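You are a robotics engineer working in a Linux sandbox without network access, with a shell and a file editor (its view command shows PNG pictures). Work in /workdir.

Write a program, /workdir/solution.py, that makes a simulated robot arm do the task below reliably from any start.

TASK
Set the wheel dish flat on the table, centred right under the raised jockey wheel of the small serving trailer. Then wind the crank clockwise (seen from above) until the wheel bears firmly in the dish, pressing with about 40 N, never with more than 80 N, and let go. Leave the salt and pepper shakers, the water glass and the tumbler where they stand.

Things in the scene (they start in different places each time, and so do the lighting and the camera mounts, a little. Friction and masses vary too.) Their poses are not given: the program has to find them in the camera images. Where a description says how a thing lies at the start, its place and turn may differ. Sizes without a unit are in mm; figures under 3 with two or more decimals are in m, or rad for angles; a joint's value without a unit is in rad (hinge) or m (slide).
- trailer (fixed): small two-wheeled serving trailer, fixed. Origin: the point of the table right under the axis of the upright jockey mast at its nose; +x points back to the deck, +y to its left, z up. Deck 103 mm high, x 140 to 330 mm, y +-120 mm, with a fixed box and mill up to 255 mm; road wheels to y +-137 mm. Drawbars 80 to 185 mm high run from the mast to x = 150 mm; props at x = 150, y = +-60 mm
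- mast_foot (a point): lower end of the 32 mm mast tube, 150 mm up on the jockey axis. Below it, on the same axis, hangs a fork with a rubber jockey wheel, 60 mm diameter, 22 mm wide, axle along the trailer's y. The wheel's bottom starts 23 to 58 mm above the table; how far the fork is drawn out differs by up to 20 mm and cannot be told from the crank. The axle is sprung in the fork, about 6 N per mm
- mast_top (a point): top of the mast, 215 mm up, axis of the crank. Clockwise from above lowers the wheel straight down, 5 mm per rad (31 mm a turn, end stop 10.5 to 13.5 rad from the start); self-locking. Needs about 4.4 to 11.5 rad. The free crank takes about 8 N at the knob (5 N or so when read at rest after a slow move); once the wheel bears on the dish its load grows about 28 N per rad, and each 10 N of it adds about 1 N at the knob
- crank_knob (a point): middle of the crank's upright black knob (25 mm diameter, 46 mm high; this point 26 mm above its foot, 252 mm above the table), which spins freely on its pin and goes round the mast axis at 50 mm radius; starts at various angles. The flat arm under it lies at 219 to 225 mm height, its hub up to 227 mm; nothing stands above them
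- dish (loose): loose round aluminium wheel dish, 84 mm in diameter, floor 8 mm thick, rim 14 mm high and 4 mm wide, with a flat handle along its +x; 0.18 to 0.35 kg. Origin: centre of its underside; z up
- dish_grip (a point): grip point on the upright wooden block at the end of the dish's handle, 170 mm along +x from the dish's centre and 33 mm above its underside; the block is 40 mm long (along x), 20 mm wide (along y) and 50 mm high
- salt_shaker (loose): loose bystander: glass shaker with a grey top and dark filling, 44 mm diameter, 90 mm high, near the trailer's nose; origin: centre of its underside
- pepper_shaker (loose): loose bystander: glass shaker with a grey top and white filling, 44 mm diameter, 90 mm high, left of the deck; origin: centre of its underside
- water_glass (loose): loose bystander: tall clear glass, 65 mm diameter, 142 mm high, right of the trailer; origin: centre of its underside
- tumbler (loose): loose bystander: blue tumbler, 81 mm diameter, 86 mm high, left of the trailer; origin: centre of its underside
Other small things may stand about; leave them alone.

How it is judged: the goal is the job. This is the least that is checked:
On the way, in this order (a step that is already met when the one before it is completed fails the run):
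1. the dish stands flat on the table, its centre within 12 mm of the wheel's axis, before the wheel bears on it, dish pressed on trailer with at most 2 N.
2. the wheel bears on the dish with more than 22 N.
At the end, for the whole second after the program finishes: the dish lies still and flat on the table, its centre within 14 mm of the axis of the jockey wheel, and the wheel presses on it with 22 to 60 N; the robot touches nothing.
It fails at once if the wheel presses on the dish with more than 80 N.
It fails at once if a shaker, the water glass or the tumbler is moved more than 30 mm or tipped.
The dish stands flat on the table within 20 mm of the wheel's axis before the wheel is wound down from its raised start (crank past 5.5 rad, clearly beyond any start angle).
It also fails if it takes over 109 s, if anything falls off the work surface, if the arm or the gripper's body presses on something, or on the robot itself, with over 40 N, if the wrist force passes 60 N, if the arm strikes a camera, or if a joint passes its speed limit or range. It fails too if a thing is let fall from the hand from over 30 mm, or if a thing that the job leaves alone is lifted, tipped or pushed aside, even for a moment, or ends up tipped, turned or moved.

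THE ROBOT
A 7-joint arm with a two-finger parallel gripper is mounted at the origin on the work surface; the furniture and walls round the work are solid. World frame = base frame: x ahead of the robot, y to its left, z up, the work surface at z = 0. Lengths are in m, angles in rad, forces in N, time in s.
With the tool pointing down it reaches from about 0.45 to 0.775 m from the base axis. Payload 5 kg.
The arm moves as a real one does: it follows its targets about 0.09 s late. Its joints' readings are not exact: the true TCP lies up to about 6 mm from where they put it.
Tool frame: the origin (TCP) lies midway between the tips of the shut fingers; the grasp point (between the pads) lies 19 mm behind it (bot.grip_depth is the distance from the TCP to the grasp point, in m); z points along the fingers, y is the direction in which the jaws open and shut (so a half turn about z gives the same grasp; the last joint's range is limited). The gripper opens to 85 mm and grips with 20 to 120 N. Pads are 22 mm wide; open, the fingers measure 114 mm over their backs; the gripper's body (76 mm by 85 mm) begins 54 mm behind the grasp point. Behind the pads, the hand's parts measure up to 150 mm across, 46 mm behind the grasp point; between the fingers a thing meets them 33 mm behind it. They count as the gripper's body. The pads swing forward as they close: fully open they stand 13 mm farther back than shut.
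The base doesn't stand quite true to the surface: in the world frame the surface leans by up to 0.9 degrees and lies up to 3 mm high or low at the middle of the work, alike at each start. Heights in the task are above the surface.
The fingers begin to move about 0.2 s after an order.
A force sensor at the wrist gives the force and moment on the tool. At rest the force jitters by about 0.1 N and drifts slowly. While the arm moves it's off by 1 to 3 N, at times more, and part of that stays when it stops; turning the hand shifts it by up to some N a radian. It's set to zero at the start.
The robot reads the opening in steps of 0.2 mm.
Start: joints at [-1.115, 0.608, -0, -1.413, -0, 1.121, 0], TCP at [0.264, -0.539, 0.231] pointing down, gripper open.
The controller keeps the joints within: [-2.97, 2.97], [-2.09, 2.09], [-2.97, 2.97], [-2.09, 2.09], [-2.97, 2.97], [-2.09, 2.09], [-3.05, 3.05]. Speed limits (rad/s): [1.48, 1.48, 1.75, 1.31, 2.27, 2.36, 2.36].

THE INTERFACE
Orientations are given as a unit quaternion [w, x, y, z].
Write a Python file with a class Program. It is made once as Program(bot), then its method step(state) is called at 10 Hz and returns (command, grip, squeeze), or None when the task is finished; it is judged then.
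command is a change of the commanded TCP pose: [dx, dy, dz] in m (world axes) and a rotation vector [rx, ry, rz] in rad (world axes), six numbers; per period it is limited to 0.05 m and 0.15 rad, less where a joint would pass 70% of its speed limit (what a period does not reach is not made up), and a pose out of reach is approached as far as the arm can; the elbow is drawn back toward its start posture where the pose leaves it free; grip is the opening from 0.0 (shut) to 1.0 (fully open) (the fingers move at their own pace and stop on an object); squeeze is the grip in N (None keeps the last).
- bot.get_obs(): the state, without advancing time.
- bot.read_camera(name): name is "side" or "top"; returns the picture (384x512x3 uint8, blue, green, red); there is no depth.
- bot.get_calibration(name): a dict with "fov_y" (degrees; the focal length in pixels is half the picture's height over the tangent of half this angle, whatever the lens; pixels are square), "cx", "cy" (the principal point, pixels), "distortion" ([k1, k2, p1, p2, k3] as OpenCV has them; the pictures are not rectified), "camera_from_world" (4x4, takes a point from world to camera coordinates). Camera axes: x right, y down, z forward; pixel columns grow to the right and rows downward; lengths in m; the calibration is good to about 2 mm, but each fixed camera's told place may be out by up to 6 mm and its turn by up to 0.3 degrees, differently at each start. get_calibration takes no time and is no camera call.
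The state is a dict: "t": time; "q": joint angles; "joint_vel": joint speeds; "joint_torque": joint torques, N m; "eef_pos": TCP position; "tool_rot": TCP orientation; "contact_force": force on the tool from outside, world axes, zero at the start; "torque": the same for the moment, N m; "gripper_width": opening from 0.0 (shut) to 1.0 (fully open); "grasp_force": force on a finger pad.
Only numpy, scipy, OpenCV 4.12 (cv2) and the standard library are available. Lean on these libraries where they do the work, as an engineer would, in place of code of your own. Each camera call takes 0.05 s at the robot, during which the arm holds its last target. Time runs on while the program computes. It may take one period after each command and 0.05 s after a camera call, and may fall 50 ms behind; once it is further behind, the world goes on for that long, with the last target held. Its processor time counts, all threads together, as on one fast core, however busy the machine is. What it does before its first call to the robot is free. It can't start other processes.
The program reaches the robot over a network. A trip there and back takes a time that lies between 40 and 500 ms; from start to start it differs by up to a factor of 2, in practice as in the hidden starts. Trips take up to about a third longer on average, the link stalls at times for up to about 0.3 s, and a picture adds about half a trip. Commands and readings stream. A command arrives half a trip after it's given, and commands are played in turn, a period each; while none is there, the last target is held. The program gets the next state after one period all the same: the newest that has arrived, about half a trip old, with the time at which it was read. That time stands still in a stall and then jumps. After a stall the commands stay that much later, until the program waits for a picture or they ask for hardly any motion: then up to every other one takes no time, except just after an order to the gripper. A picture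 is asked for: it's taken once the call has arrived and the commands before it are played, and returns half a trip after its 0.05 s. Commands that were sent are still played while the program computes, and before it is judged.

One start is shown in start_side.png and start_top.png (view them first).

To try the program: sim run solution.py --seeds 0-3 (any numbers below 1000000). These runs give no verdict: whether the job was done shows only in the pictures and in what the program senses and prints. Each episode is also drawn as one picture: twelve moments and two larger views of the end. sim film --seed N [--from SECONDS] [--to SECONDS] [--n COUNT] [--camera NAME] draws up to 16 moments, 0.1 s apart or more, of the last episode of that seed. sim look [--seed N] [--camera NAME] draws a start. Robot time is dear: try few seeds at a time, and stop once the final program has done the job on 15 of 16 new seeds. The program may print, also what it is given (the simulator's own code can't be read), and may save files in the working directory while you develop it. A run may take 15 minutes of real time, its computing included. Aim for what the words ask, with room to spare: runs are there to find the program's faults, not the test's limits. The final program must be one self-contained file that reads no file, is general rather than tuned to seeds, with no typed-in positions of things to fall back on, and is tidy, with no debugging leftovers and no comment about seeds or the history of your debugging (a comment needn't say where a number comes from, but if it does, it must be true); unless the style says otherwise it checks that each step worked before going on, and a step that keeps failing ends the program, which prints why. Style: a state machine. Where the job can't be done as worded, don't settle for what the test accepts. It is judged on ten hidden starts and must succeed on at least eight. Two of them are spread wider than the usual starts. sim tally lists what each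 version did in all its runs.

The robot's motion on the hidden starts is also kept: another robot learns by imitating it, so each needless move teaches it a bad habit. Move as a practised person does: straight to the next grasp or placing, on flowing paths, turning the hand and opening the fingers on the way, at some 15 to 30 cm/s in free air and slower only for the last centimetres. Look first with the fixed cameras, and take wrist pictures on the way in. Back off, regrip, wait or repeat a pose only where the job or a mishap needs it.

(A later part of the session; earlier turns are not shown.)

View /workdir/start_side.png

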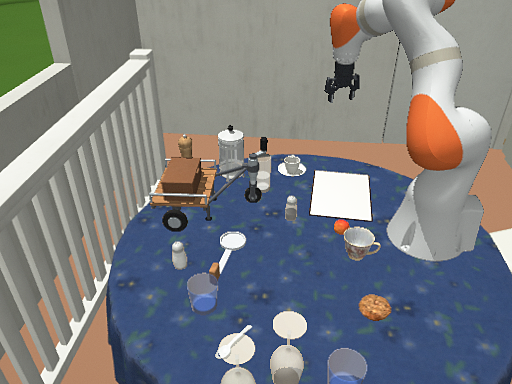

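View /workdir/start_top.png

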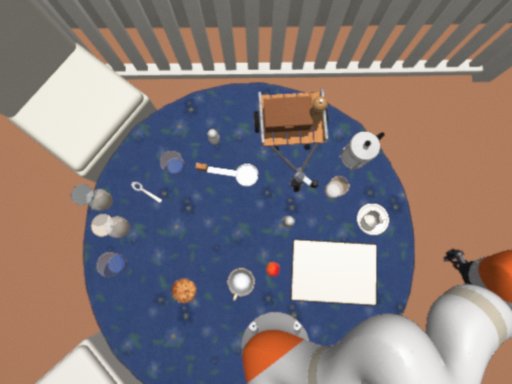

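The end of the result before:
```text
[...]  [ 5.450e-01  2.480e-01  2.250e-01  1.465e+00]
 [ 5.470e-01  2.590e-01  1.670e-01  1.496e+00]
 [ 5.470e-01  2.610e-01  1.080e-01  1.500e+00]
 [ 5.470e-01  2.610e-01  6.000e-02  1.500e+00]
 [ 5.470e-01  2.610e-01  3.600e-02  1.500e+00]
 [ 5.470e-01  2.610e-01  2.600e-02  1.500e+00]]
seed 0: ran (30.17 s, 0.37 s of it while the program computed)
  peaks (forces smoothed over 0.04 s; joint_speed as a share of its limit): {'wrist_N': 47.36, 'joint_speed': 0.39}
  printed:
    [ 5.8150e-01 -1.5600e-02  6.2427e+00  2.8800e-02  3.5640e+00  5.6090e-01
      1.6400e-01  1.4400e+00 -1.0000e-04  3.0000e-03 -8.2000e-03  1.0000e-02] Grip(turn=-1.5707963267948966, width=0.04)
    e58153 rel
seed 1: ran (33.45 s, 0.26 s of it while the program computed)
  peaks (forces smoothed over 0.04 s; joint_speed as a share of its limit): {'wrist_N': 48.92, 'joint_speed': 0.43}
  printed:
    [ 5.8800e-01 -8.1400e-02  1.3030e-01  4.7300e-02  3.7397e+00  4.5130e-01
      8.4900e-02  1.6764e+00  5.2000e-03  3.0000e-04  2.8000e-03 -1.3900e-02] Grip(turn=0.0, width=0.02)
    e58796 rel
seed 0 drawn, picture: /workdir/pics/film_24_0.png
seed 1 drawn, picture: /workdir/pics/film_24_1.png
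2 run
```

```bash
cd /workdir; cat > an.py <<'E'
import pickle,sys,numpy as np,cv2
np.set_printoptions(precision=1,suppress=True,linewidth=190,floatmode='fixed')
e=pickle.load(open(f'data/{sys.argv[1]}.pkl','rb')); I=e['info']
for i,(tag,st,cmd,o) in enumerate(e['log']):
    if tag in('reach','toknob') and i%4: continue
    if tag in ('wind','carry') and i%2: continue
    F=st['contact_force']; x=''
    if tag in('knob','wind','rest','rel'):
        r=st['eef_pos'][:2]-I['c']; R=np.linalg.norm(r); r/=R; f=F-I['F0']; x='ang %.2f R %.1f Fr %.1f Ft %.1f'%(np.arctan2(r[1],r[0]),R*1e3,f[:2]@r,f[:2]@[-r[1],r[0]])
    print(tag,'%.2f'%st['t'],st['eef_pos']*1e3,(cmd[:3]-st['eef_pos'])*1e3,F,'w%.1f g%.0f'%(st['gripper_width']*85,st['grasp_force']),x)
print(I['tot'])
E
python3 an.py e58796
python3 - <<'E'
import pickle,numpy as np,cv2
R=[]
for n in('e58153','e58796'):
    e=pickle.load(open(f'/workdir/data/{n}.pkl','rb'))
    S=[cv2.resize(p[2][110:310,170:350],None,fx=2.2,fy=2.2,interpolation=2) for p in e['pics'] if p[1]=='side'][1:]
    T=[cv2.resize(p[2][90:290,170:350],None,fx=2.2,fy=2.2,interpolation=2) for p in e['pics'] if p[1]=='top']
    R+=[np.hstack(S),np.hstack(T+[T[0]*0])]
cv2.imwrite('/workdir/z.png',np.vstack(R))
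E
```

View /workdir/z.png

View /workdir/pics/film_24_0.png

```text
reach 0.00 [ 264.1 -538.7  231.3] [1.7 2.3 0.8] [0.0 0.0 0.0] w85.1 g0 
reach 1.00 [ 272.2 -527.4  235.4] [33.1 45.9 16.7] [-0.6 -1.1  0.5] w74.1 g0 
reach 1.39 [ 322.1 -457.7  260.5] [43.6 73.8 22.3] [ 0.7 -0.2 -0.4] w50.0 g0 
reach 1.79 [ 378.3 -358.4  289.1] [31.6 82.1 16.6] [-0.9  1.4  0.6] w50.0 g0 
reach 2.20 [ 418.3 -247.6  310.2] [17.1 86.3  9.7] [ 1.2  0.6 -1.1] w50.0 g0 
reach 2.60 [ 439.0 -132.4  321.9] [ 3.3 89.4  3.1] [-0.0  1.6  0.4] w50.0 g0 
reach 3.00 [441.9 -13.8 325.0] [-3.1 89.6 -0.0] [-1.1  0.8 -0.1] w50.0 g0 
reach 3.40 [438.4 104.8 323.7] [ -3.0  84.4 -26.6] [0.1 0.6 1.0] w50.0 g0 
reach 3.79 [435.2 208.5 279.0] [ -1.7  39.8 -81.5] [0.3 2.8 1.3] w50.0 g0 
reach 4.20 [433.8 252.1 168.7] [ -0.4   1.9 -87.0] [-0.8  1.4  0.2] w50.0 g0 
reach 4.59 [433.3 254.0  63.3] [  0.0  -0.0 -32.8] [-0.6  0.7 -1.0] w50.0 g0 
grip 4.89 [433.3 253.9  31.1] [ 0.1  0.0 -7.8] [-0.3  1.2 -0.2] w50.0 g0 
grip 4.99 [433.3 253.9  26.5] [ 0.1  0.0 -3.2] [-0.7  0.7 -0.2] w50.0 g0 
grip 5.10 [433.3 253.9  23.7] [ 0.1  0.0 -0.4] [-0.4  1.7 -0.8] w50.0 g0 
grip 5.20 [433.3 253.9  23.3] [ 0.0  0.0 -0.0] [-0.3  1.6  0.2] w50.0 g0 
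grip 5.30 [433.3 254.0  23.3] [0.0 0.0 0.0] [-0.2  1.4  0.2] w40.6 g0 
grip 5.40 [433.3 254.0  23.3] [ 0.0 -0.0  0.0] [-0.4  1.3  0.4] w25.5 g0 
grip 5.50 [433.5 254.1  23.5] [-0.2 -0.1 -0.2] [-1.1  0.7 10.6] w18.6 g88 
grip 5.59 [433.5 254.1  23.5] [-0.2 -0.1 -0.2] [-1.3  1.0 11.1] w18.6 g88 
grip 5.70 [433.5 254.1  23.5] [-0.2 -0.1 -0.2] [-1.4  1.1 11.1] w18.6 g88 
grip 5.80 [433.5 254.1  23.5] [-0.2 -0.1 -0.2] [-1.6  1.2 11.2] w18.6 g88 
grip 5.90 [433.5 254.1  23.5] [-0.2 -0.1 -0.2] [-1.7  1.4 11.3] w18.6 g88 
grip 5.98 [433.5 254.1  23.5] [-0.2 -0.1 -0.2] [-2.0  1.4 11.4] w18.6 g88 
grip 6.10 [433.5 254.1  23.5] [-0.2 -0.2 -0.2] [-2.1  1.6 11.6] w18.6 g88 
grip 6.20 [433.5 254.1  23.5] [-0.1 -0.2 -0.2] [-2.1  1.9 11.5] w18.6 g88 
carry 6.92 [433.5 254.2  23.5] [ 0.6 -1.4  7.8] [-2.8  2.6 11.5] w18.6 g88 
carry 7.12 [433.4 253.6  27.0] [ 12.6 -20.7   4.3] [-1.3  2.0 -2.7] w18.6 g88 
carry 7.32 [440.2 242.9  31.3] [ 20.6 -34.4   0.2] [-1.3  1.5 -2.1] w18.6 g88 
carry 7.51 [453.3 221.0  31.3] [ 22.2 -37.1   0.2] [-0.7  0.5 -2.0] w18.6 g88 
carry 7.70 [467.4 197.4  31.4] [ 22.8 -38.2   0.2] [-0.5  0.7 -2.3] w18.6 g88 
carry 7.92 [483.4 170.8  31.5] [ 21.5 -36.2   0.2] [-1.3  0.7 -2.1] w18.6 g88 
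carry 8.12 [498.0 146.2  31.5] [ 21.5 -36.2   0.2] [-0.5  1.6 -2.2] w18.6 g88 
carry 8.31 [512.1 122.6  31.6] [ 18.5 -31.2   0.2] [-1.1  1.9 -2.3] w18.6 g88 
carry 8.52 [526.2  98.5  31.7] [  9.2 -15.4   0.1] [-0.6  0.5 -2.5] w18.6 g88 
carry 8.71 [532.9  87.3  31.7] [ 3.9 -6.5  0.1] [-0.5  0.9 -2.7] w18.6 g88 
carry 8.92 [536.5  81.1  31.7] [ 0.3 -0.3  0.1] [-0.8  1.0 -2.7] w18.6 g88 
hover 9.02 [536.7  80.8  31.7] [ 0.1 -0.0 -1.5] [-0.6  1.3 -2.8] w18.6 g88 
hover 9.34 [536.7  80.8  31.7] [ 0.1 -0.1 -3.9] [-0.8  1.2 -2.6] w18.6 g88 
hover 9.45 [536.8  80.7  31.3] [ 0.0  0.0 -5.9] [-0.6  1.2 -2.1] w18.6 g88 
hover 9.53 [536.8  80.8  30.0] [ 0.1 -0.0 -6.2] [-0.8  1.3 -2.3] w18.6 g88 
set 9.65 [536.7  80.8  27.5] [ 0.1 -0.0 -3.7] [-0.3  1.0 -2.2] w18.6 g88 
set 9.75 [536.7  80.8  25.3] [ 0.1 -0.0 -1.6] [-1.0  1.7  0.2] w18.6 g88 
set 9.84 [536.9  80.8  24.7] [-0.0 -0.1 -0.9] [-13.3   0.6  47.0] w18.6 g95 
open 9.94 [536.9  80.8  24.7] [-0.1 -0.1 -0.9] [-14.4   0.7  47.3] w18.6 g95 
open 10.48 [536.9  80.9  24.7] [-0.1 -0.2 -0.9] [-14.6   1.4  47.3] w18.6 g95 
open 10.58 [536.9  80.8  24.7] [-0.1 -0.1 -0.9] [-14.3   0.6  47.1] w18.6 g95 
open 10.68 [536.9  80.8  24.7] [-0.1 -0.1 -0.9] [-14.4   0.8  47.0] w18.6 g95 
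open 10.78 [536.9  80.8  23.9] [-0.1 -0.0 -0.2] [-0.6  1.4 -0.1] w30.6 g0 
open 10.88 [536.8  80.7  23.8] [-0.0 -0.0 -0.0] [-0.5  1.2  0.2] w44.3 g0 
toknob 10.97 [536.8  80.7  23.8] [ 0.0 -0.0  2.9] [-0.3  1.1  0.5] w50.0 g0 
toknob 11.38 [536.7  80.7  36.0] [ 0.2  0.0 59.5] [-0.0  1.5 -1.1] w54.9 g0 
toknob 11.78 [537.1  80.7 125.9] [-0.3  0.0 50.7] [0.3 1.4 0.3] w55.1 g0 
toknob 12.18 [536.9  80.7 190.6] [-0.1  0.1 38.8] [-0.6  1.4  0.4] w55.1 g0 
toknob 12.58 [536.9  80.7 243.4] [ 0.1 -3.4 35.6] [ 0.5  1.9 -0.2] w55.1 g0 
toknob 12.97 [537.2  74.0 289.0] [  0.8 -16.6  24.7] [0.7 1.3 0.9] w55.1 g0 
toknob 13.38 [538.6  48.1 319.1] [  1.8 -35.8   5.9] [ 0.1  2.0 -0.1] w55.1 g0 
toknob 13.78 [541.2  -3.0 325.0] [  2.1 -42.2   0.0] [-0.0  0.2  0.3] w55.1 g0 
toknob 14.18 [544.1 -59.3 324.9] [  2.0 -40.2 -12.1] [1.2 0.6 1.5] w55.1 g0 
toknob 14.58 [ 546.7 -107.0  296.6] [ -0.1  -2.5 -41.2] [-0.3 -0.7  0.8] w55.1 g0 
toknob 14.98 [ 546.6 -109.5  250.5] [ 0.0  0.0 -7.5] [ 0.4 -0.1  0.3] w55.1 g0 
knob 15.63 [ 546.6 -109.5  243.0] [-0.0 -0.0  0.0] [ 0.2  0.1 -0.4] w55.1 g0 ang -2.54 R 45.7 Fr 0.0 Ft 0.0
knob 15.73 [ 546.6 -109.5  243.0] [ 0.0 -0.0  0.0] [ 0.3  0.4 -0.2] w55.1 g0 ang -2.54 R 45.7 Fr -0.3 Ft -0.2
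knob 15.83 [ 546.6 -109.5  243.0] [ 0.0 -0.0  0.0] [ 0.2  0.3 -0.1] w55.1 g0 ang -2.54 R 45.7 Fr -0.1 Ft -0.2
knob 15.93 [ 546.6 -109.5  243.0] [ 0.0 -0.0  0.0] [-0.0  0.2 -0.2] w55.1 g0 ang -2.54 R 45.7 Fr 0.1 Ft -0.3
knob 16.03 [ 546.6 -109.5  243.0] [0.0 0.0 0.0] [-0.3  0.1 -0.4] w46.7 g0 ang -2.54 R 45.7 Fr 0.4 Ft -0.3
knob 16.13 [ 546.6 -109.5  243.0] [0.0 0.0 0.0] [-6.3 -3.7  6.6] w31.8 g5 ang -2.54 R 45.7 Fr 7.5 Ft -0.5
knob 16.23 [ 545.0 -111.1  243.3] [ 1.6  1.6 -0.3] [-29.4 -21.3  25.2] w25.3 g18 ang -2.53 R 47.9 Fr 36.5 Ft 0.7
knob 16.32 [ 545.0 -111.3  243.3] [ 1.6  1.7 -0.3] [-28.8 -21.1  24.9] w25.1 g18 ang -2.53 R 48.1 Fr 35.9 Ft 0.8
knob 16.43 [ 545.0 -111.3  243.3] [ 1.1  1.4 -0.3] [-28.9 -21.3  24.7] w25.1 g18 ang -2.53 R 48.1 Fr 36.0 Ft 0.9
knob 16.52 [ 545.0 -111.3  243.3] [ 0.5  1.0 -0.3] [-29.0 -21.1  24.7] w25.1 g18 ang -2.53 R 48.1 Fr 36.0 Ft 0.7
knob 16.63 [ 544.9 -111.3  243.3] [-0.0  0.6 -0.3] [-28.6 -21.0  25.0] w25.1 g18 ang -2.53 R 48.1 Fr 35.7 Ft 0.8
knob 16.73 [ 544.6 -111.6  243.4] [-0.2  0.5 -0.4] [-25.6 -18.9  24.4] w24.5 g18 ang -2.53 R 48.6 Fr 32.0 Ft 0.7
knob 16.82 [ 544.4 -111.7  243.4] [-0.5  0.3 -0.4] [-20.9 -15.9  21.7] w24.5 g18 ang -2.53 R 48.8 Fr 26.4 Ft 1.1
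knob 16.93 [ 544.2 -111.8  243.4] [-0.6  0.2 -0.4] [-14.7 -12.0  18.9] w24.3 g19 ang -2.53 R 49.0 Fr 19.1 Ft 1.4
knob 17.03 [ 544.0 -111.9  243.4] [-0.6  0.2 -0.4] [-9.7 -9.3 16.9] w24.3 g19 ang -2.53 R 49.3 Fr 13.5 Ft 2.1
knob 17.13 [ 543.9 -112.0  243.5] [-0.6  0.2 -0.5] [-6.1 -6.6 15.0] w24.3 g19 ang -2.53 R 49.4 Fr 9.0 Ft 1.9
knob 17.23 [ 543.8 -112.1  243.5] [-0.6  0.2 -0.5] [-2.9 -4.8 13.7] w24.3 g19 ang -2.53 R 49.5 Fr 5.3 Ft 2.2
knob 17.32 [ 543.7 -112.1  243.5] [-0.6  0.2 -0.5] [-1.1 -3.6 12.8] w24.3 g19 ang -2.53 R 49.6 Fr 3.2 Ft 2.3
knob 17.43 [ 543.6 -112.2  243.5] [-0.5  0.2 -0.5] [ 0.4 -2.7 12.1] w24.3 g19 ang -2.53 R 49.7 Fr 1.4 Ft 2.4
knob 17.52 [ 543.6 -112.2  243.5] [-0.5  0.2 -0.5] [ 1.5 -2.5 11.8] w24.3 g19 ang -2.53 R 49.7 Fr 0.4 Ft 2.8
knob 17.63 [ 543.6 -112.2  243.5] [-0.5  0.2 -0.5] [ 1.9 -2.0 11.4] w24.3 g19 ang -2.53 R 49.7 Fr -0.2 Ft 2.6
knob 17.73 [ 543.6 -112.2  243.5] [-0.5  0.3 -0.5] [ 2.0 -2.0 11.3] w24.3 g19 ang -2.53 R 49.8 Fr -0.3 Ft 2.7
knob 17.82 [ 543.6 -112.2  243.5] [-0.5  0.3 -0.5] [ 1.9 -2.0 11.1] w24.3 g19 ang -2.53 R 49.8 Fr -0.2 Ft 2.6
knob 17.92 [ 543.6 -112.2  243.5] [-0.5  0.3 -0.5] [ 2.2 -1.9 11.4] w24.3 g19 ang -2.53 R 49.8 Fr -0.6 Ft 2.7
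knob 18.02 [ 543.6 -112.2  243.5] [-0.5  0.3 -0.5] [ 2.0 -2.0 11.4] w24.3 g19 ang -2.53 R 49.8 Fr -0.3 Ft 2.7
knob 18.13 [ 543.6 -112.2  243.5] [-0.5  0.3 -0.5] [ 1.7 -2.0 11.5] w24.3 g19 ang -2.53 R 49.8 Fr -0.1 Ft 2.5
knob 18.23 [ 543.6 -112.2  243.5] [-0.5  0.3 -0.5] [ 1.7 -2.2 11.6] w24.3 g19 ang -2.53 R 49.8 Fr 0.1 Ft 2.7
knob 18.33 [ 543.6 -112.2  243.5] [-0.5  0.3 -0.5] [ 1.7 -2.3 11.4] w24.3 g19 ang -2.53 R 49.8 Fr 0.1 Ft 2.8
knob 18.43 [ 543.6 -112.2  243.5] [-0.5  0.3 -0.5] [ 1.4 -2.4 11.5] w24.3 g19 ang -2.53 R 49.8 Fr 0.4 Ft 2.7
knob 18.52 [ 543.6 -112.2  243.5] [-0.5  0.3 -0.5] [ 1.6 -2.2 11.9] w24.3 g19 ang -2.53 R 49.8 Fr 0.1 Ft 2.7
wind 18.63 [ 543.6 -112.2  243.5] [-1.1  1.3 -0.5] [ 1.8 -2.0 11.7] w24.3 g19 ang -2.53 R 49.8 Fr -0.1 Ft 2.6
wind 18.83 [ 543.5 -112.2  243.6] [-2.7  3.8 -0.4] [ 2.0 -3.9 13.1] w23.7 g40 ang -2.53 R 49.8 Fr 0.8 Ft 4.2
wind 19.02 [ 542.5 -110.6  243.6] [-3.3  5.5 -0.4] [ 3.7 -6.9  9.9] w23.7 g40 ang -2.57 R 49.8 Fr 0.8 Ft 7.7
wind 19.23 [ 540.6 -107.5  243.7] [-3.3  6.7 -0.3] [ 4.3 -7.1  7.2] w23.7 g40 ang -2.65 R 49.8 Fr -0.2 Ft 8.3
wind 19.43 [ 538.9 -104.0  243.7] [-3.1  8.3 -0.3] [ 3.6 -7.3  5.7] w23.7 g40 ang -2.73 R 49.8 Fr -0.1 Ft 8.1
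wind 19.62 [537.0 -99.4 243.7] [-2.3  9.8 -0.2] [ 1.6 -7.8  4.7] w23.7 g39 ang -2.82 R 49.9 Fr 1.1 Ft 7.9
wind 19.82 [535.5 -93.8 243.7] [-1.2 11.3 -0.1] [ 0.6 -8.4  4.2] w23.7 g39 ang -2.94 R 50.0 Fr 1.3 Ft 8.3
wind 20.03 [534.5 -87.1 243.7] [ 0.6 12.3 -0.1] [-1.6 -8.1  3.9] w23.7 g39 ang -3.08 R 50.0 Fr 2.4 Ft 8.0
wind 20.23 [534.5 -79.7 243.7] [ 2.8 13.2 -0.0] [-2.9 -7.1  3.7] w23.7 g39 ang 3.06 R 50.1 Fr 2.5 Ft 7.4
wind 20.43 [535.6 -71.7 243.7] [ 5.5 13.6 -0.0] [-4.5 -6.7  3.9] w23.7 g39 ang 2.90 R 50.3 Fr 3.0 Ft 7.7
wind 20.63 [538.5 -63.2 243.7] [ 8.5 13.2  0.0] [-6.5 -6.3  5.5] w23.7 g39 ang 2.72 R 50.3 Fr 3.5 Ft 8.6
wind 20.82 [543.0 -55.0 243.8] [11.3 11.8  0.0] [-7.6 -4.4  6.7] w23.7 g40 ang 2.53 R 50.4 Fr 3.9 Ft 8.1
wind 21.02 [549.5 -47.4 243.8] [13.4  9.3  0.0] [-7.9 -2.9  7.6] w23.7 g40 ang 2.34 R 50.5 Fr 3.5 Ft 7.9
wind 21.23 [557.6 -41.0 244.0] [14.6  6.2  0.0] [-8.8 -1.2  8.5] w23.7 g40 ang 2.13 R 50.5 Fr 3.7 Ft 8.4
wind 21.43 [566.6 -36.5 244.1] [15.5  3.1 -0.0] [-8.4 -0.2  9.9] w23.7 g40 ang 1.93 R 50.5 Fr 2.8 Ft 8.1
wind 21.63 [576.3 -34.0 244.2] [15.8 -0.1 -0.1] [-8.1  0.9 10.8] w23.7 g40 ang 1.73 R 50.5 Fr 2.2 Ft 8.0
wind 21.83 [586.2 -33.4 244.4] [15.4 -3.2 -0.1] [-7.8  2.5 12.1] w23.7 g40 ang 1.54 R 50.4 Fr 2.1 Ft 8.1
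wind 22.02 [595.7 -34.7 244.5] [14.8 -6.4 -0.1] [-7.5  3.2 11.9] w23.7 g40 ang 1.34 R 50.4 Fr 1.4 Ft 8.2
wind 22.23 [605.5 -38.1 244.7] [12.9 -9.1 -0.2] [-5.9  5.1 12.3] w23.7 g40 ang 1.14 R 50.3 Fr 2.0 Ft 7.7
wind 22.43 [613.7 -43.0 244.8] [ 11.1 -11.8  -0.2] [-5.4  5.9 11.7] w23.7 g40 ang 0.95 R 50.2 Fr 1.5 Ft 8.0
wind 22.62 [621.1 -49.7 245.0] [  8.5 -13.9  -0.2] [-4.5  7.2 11.8] w23.7 g40 ang 0.75 R 50.1 Fr 1.5 Ft 8.4
wind 22.82 [627.1 -57.6 245.1] [  5.6 -15.4  -0.2] [-1.4  8.4 10.8] w23.7 g40 ang 0.55 R 50.0 Fr 3.0 Ft 8.0
wind 23.03 [631.5 -67.0 245.3] [  2.3 -15.9  -0.3] [0.7 9.3 9.0] w23.7 g40 ang 0.34 R 50.0 Fr 3.6 Ft 8.6
wind 23.23 [633.8 -76.7 245.4] [ -0.8 -16.1  -0.3] [3.4 8.6 7.7] w23.7 g40 ang 0.14 R 49.9 Fr 4.3 Ft 8.1
wind 23.43 [634.2 -86.3 245.4] [ -4.0 -16.1  -0.3] [5.0 8.4 6.0] w23.7 g40 ang -0.05 R 49.8 Fr 4.3 Ft 8.6
wind 23.62 [632.6 -96.2 245.5] [ -7.1 -15.0  -0.3] [6.6 6.3 4.4] w23.7 g39 ang -0.25 R 49.8 Fr 4.6 Ft 7.6
wind 23.82 [ 629.1 -105.5  245.5] [ -9.8 -13.3  -0.2] [8.3 5.0 2.4] w23.7 g39 ang -0.45 R 49.7 Fr 5.1 Ft 8.0
wind 24.02 [ 624.0 -113.7  245.4] [-12.4 -11.5  -0.2] [ 7.4  5.3 -0.3] w23.7 g39 ang -0.65 R 49.6 Fr 2.6 Ft 8.5
wind 24.23 [ 616.5 -121.5  245.3] [-13.8  -8.2  -0.1] [ 7.5  4.0 -1.8] w23.7 g39 ang -0.87 R 49.5 Fr 1.8 Ft 8.1
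wind 24.43 [ 608.6 -126.9  245.3] [-15.5  -5.6  -0.1] [ 8.4  2.3 -4.2] w23.7 g39 ang -1.06 R 49.4 Fr 2.0 Ft 8.3
wind 24.62 [ 599.8 -130.7  245.2] [-16.6  -2.5  -0.0] [ 8.2  1.6 -6.4] w23.7 g38 ang -1.26 R 49.4 Fr 1.0 Ft 8.1
wind 24.83 [ 589.1 -132.9  245.1] [-15.9   1.0   0.0] [ 8.3  0.3 -8.5] w23.7 g38 ang -1.48 R 49.3 Fr 0.5 Ft 8.1
wind 25.03 [ 579.1 -132.8  244.9] [-15.3   4.1   0.0] [  8.6  -0.7 -10.2] w23.7 g38 ang -1.68 R 49.3 Fr -0.1 Ft 8.5
wind 25.23 [ 569.4 -130.7  244.8] [-14.1   7.0   0.1] [  8.0  -1.9 -11.4] w23.7 g38 ang -1.88 R 49.2 Fr -0.5 Ft 8.0
wind 25.43 [ 560.2 -126.7  244.6] [-12.4   9.8   0.1] [  7.6  -3.4 -12.1] w23.7 g38 ang -2.08 R 49.3 Fr -0.6 Ft 8.1
wind 25.62 [ 552.3 -121.3  244.5] [-10.5  12.4   0.1] [  6.7  -5.4 -13.5] w23.7 g38 ang -2.28 R 49.4 Fr -0.1 Ft 8.5
wind 25.83 [ 545.1 -113.9  244.4] [-7.5 14.0  0.1] [  4.9  -6.6 -12.3] w23.7 g38 ang -2.49 R 49.6 Fr 0.3 Ft 8.1
wind 26.03 [ 539.7 -105.5  244.2] [-4.6 15.2  0.2] [  2.7  -8.1 -11.5] w23.7 g38 ang -2.69 R 49.7 Fr 1.3 Ft 8.4
wind 26.23 [536.2 -96.6 244.1] [-1.6 16.3  0.2] [  1.2  -7.9 -10.5] w23.7 g38 ang -2.88 R 49.9 Fr 1.1 Ft 8.0
wind 26.43 [534.5 -86.4 244.0] [ 1.7 15.9  0.1] [-0.9 -8.5 -8.2] w23.7 g38 ang -3.09 R 50.0 Fr 1.5 Ft 8.5
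wind 26.63 [534.9 -76.4 244.0] [ 4.8 15.3  0.1] [-2.9 -7.5 -5.4] w23.7 g38 ang 2.99 R 50.1 Fr 1.9 Ft 7.9
wind 26.80 [536.6 -68.3 243.9] [ 8.2 15.7  0.2] [-4.6 -7.3 -3.0] w23.7 g38 ang 2.83 R 50.3 Fr 2.3 Ft 8.5
wind 27.03 [541.1 -58.0 244.0] [10.5 12.7  0.1] [-4.2 -4.5 -0.9] w23.7 g39 ang 2.60 R 50.4 Fr 1.5 Ft 6.2
wind 27.23 [546.2 -50.9 244.0] [13.6 11.3  0.1] [-6.0 -5.0  1.1] w23.7 g39 ang 2.43 R 50.5 Fr 1.4 Ft 7.8
wind 27.42 [552.7 -44.5 244.0] [16.1  8.9  0.1] [-6.6 -4.0  3.3] w23.7 g39 ang 2.25 R 50.5 Fr 1.1 Ft 7.8
wind 27.62 [561.4 -38.8 244.1] [17.2  5.4  0.1] [-6.9 -3.0  5.4] w23.7 g39 ang 2.04 R 50.5 Fr 0.6 Ft 7.7
wind 27.83 [571.2 -35.0 244.2] [17.4  1.8  0.0] [-7.3 -2.3  7.2] w23.7 g40 ang 1.84 R 50.5 Fr -0.3 Ft 7.9
wind 28.02 [580.6 -33.4 244.3] [17.8 -1.7 -0.0] [-8.0 -1.3  8.9] w23.7 g40 ang 1.65 R 50.5 Fr -0.7 Ft 8.3
wind 28.23 [590.5 -33.7 244.5] [17.1 -5.3 -0.0] [-8.5  0.0 10.6] w23.7 g40 ang 1.45 R 50.5 Fr -1.1 Ft 8.6
wind 28.43 [600.2 -35.9 244.6] [15.7 -8.7 -0.0] [-10.0   1.0  11.9] w23.7 g40 ang 1.25 R 50.4 Fr -2.3 Ft 10.0
wind 28.63 [609.6 -40.2 244.8] [11.3 -9.2 -0.1] [-9.9  3.9 12.3] w23.7 g40 ang 1.05 R 50.3 Fr -1.7 Ft 10.7
rest 28.73 [613.4 -42.7 244.8] [ 7.5 -6.8 -0.1] [-9.8  5.6 12.5] w23.7 g40 ang 0.96 R 50.3 Fr -1.2 Ft 11.4
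rest 28.81 [616.7 -45.2 244.9] [ 4.2 -4.2 -0.2] [-8.3  6.6 12.6] w23.7 g40 ang 0.87 R 50.3 Fr -0.5 Ft 10.7
rest 28.93 [619.8 -48.1 245.0] [ 1.1 -1.4 -0.3] [-8.1  7.3 12.1] w23.7 g40 ang 0.79 R 50.3 Fr -0.7 Ft 11.0
rest 29.02 [620.5 -48.8 245.0] [ 0.4 -0.6 -0.3] [-8.0  7.8 12.0] w23.7 g40 ang 0.77 R 50.3 Fr -0.5 Ft 11.3
rest 29.13 [620.6 -48.8 245.0] [ 0.4 -0.6 -0.3] [-8.4  7.7 11.8] w23.7 g40 ang 0.77 R 50.3 Fr -0.9 Ft 11.4
rest 29.23 [620.6 -48.8 245.0] [ 0.3 -0.6 -0.3] [-8.4  8.2 11.7] w23.7 g40 ang 0.77 R 50.3 Fr -0.6 Ft 11.8
rest 29.33 [620.6 -48.8 245.0] [ 0.3 -0.6 -0.3] [-7.9  7.7 11.5] w23.7 g40 ang 0.77 R 50.3 Fr -0.5 Ft 11.1
rest 29.43 [620.6 -48.8 245.0] [ 0.3 -0.6 -0.3] [-8.1  7.8 11.8] w23.7 g40 ang 0.77 R 50.3 Fr -0.6 Ft 11.4
rest 29.53 [620.6 -48.8 245.0] [ 0.3 -0.6 -0.3] [-7.7  7.9 11.5] w23.7 g40 ang 0.77 R 50.3 Fr -0.2 Ft 11.2
rest 29.63 [620.6 -48.8 245.0] [ 0.3 -0.6 -0.3] [-7.8  7.7 11.6] w23.7 g40 ang 0.77 R 50.3 Fr -0.4 Ft 11.1
rest 29.73 [620.6 -48.8 245.0] [ 0.3 -0.6 -0.3] [-8.1  8.0 11.4] w23.7 g40 ang 0.77 R 50.3 Fr -0.4 Ft 11.5
rest 29.82 [620.6 -48.8 245.0] [ 0.3 -0.6 -0.3] [-7.9  7.7 11.5] w23.7 g40 ang 0.77 R 50.3 Fr -0.5 Ft 11.1
rel 29.93 [620.6 -48.8 245.0] [ 0.3 -0.6 -0.3] [-8.1  7.8 11.4] w23.7 g40 ang 0.77 R 50.3 Fr -0.6 Ft 11.3
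rel 30.02 [620.6 -48.8 245.0] [ 0.3 -0.6 -0.3] [-8.2  7.8 11.1] w23.7 g40 ang 0.77 R 50.3 Fr -0.7 Ft 11.4
rel 30.13 [620.6 -48.8 245.0] [ 0.3 -0.6 -0.3] [-7.9  7.8 11.3] w23.7 g40 ang 0.77 R 50.3 Fr -0.5 Ft 11.2
rel 30.23 [620.6 -48.8 245.0] [ 0.3 -0.6 -0.3] [-7.8  7.5 11.6] w23.7 g40 ang 0.77 R 50.3 Fr -0.6 Ft 10.9
rel 30.32 [620.6 -48.9 244.9] [ 0.3 -0.5 -0.3] [2.3 1.2 0.5] w26.1 g0 ang 0.77 R 50.3 Fr 2.3 Ft -0.6
rel 30.43 [620.9 -49.4 244.7] [ 0.0 -0.0 -0.0] [0.8 0.3 0.1] w40.6 g0 ang 0.76 R 50.1 Fr 0.6 Ft -0.3
rel 30.52 [620.9 -49.4 244.7] [ 0.0 -0.0 -0.0] [0.6 0.7 0.2] w54.5 g0 ang 0.76 R 50.1 Fr 0.8 Ft 0.2
rel 30.63 [620.9 -49.4 244.7] [-0.0 -0.0 -0.0] [0.9 0.5 0.2] w55.3 g0 ang 0.76 R 50.1 Fr 0.8 Ft -0.1
rel 30.73 [620.9 -49.4 244.7] [0.0 0.0 2.8] [0.5 0.8 0.1] w55.3 g0 ang 0.76 R 50.1 Fr 0.7 Ft 0.3
rel 30.82 [620.9 -49.4 244.7] [ 0.0  0.0 11.2] [ 0.7  1.0 -0.0] w55.3 g0 ang 0.76 R 50.1 Fr 1.0 Ft 0.4
rel 30.93 [620.9 -49.4 244.7] [ 0.0 -0.0 25.3] [ 0.7  0.7 -0.0] w55.3 g0 ang 0.76 R 50.1 Fr 0.8 Ft 0.1
rel 31.02 [620.9 -49.4 246.1] [ 0.0 -0.0 37.8] [ 0.1  0.2 -1.3] w55.3 g0 ang 0.76 R 50.1 Fr -0.0 Ft 0.2
rel 31.13 [620.8 -49.4 252.4] [ 0.1 -0.0 39.8] [ 0.3  0.2 -1.7] w55.3 g0 ang 0.76 R 50.1 Fr 0.2 Ft 0.0
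rel 31.23 [620.9 -49.4 264.0] [ 0.0 -0.0 33.1] [-0.0  0.6  0.1] w55.3 g0 ang 0.76 R 50.1 Fr 0.2 Ft 0.6
rel 31.32 [621.0 -49.4 276.7] [-0.0  0.0 25.3] [-0.3  0.7  0.2] w55.3 g0 ang 0.75 R 50.1 Fr 0.1 Ft 0.8
rel 31.43 [621.0 -49.5 287.7] [-0.1  0.0 17.0] [-0.1  0.0  1.6] w55.3 g0 ang 0.75 R 50.2 Fr -0.2 Ft 0.1
rel 31.52 [621.0 -49.4 294.5] [-0.1  0.0 10.2] [ 0.2  0.7 -0.3] w55.3 g0 ang 0.75 R 50.2 Fr 0.4 Ft 0.4
rel 31.91 [620.9 -49.4 304.7] [-0.0  0.0 -0.0] [ 0.1  0.6 -0.1] w55.3 g0 ang 0.76 R 50.1 Fr 0.3 Ft 0.5
9.278846082174491
```

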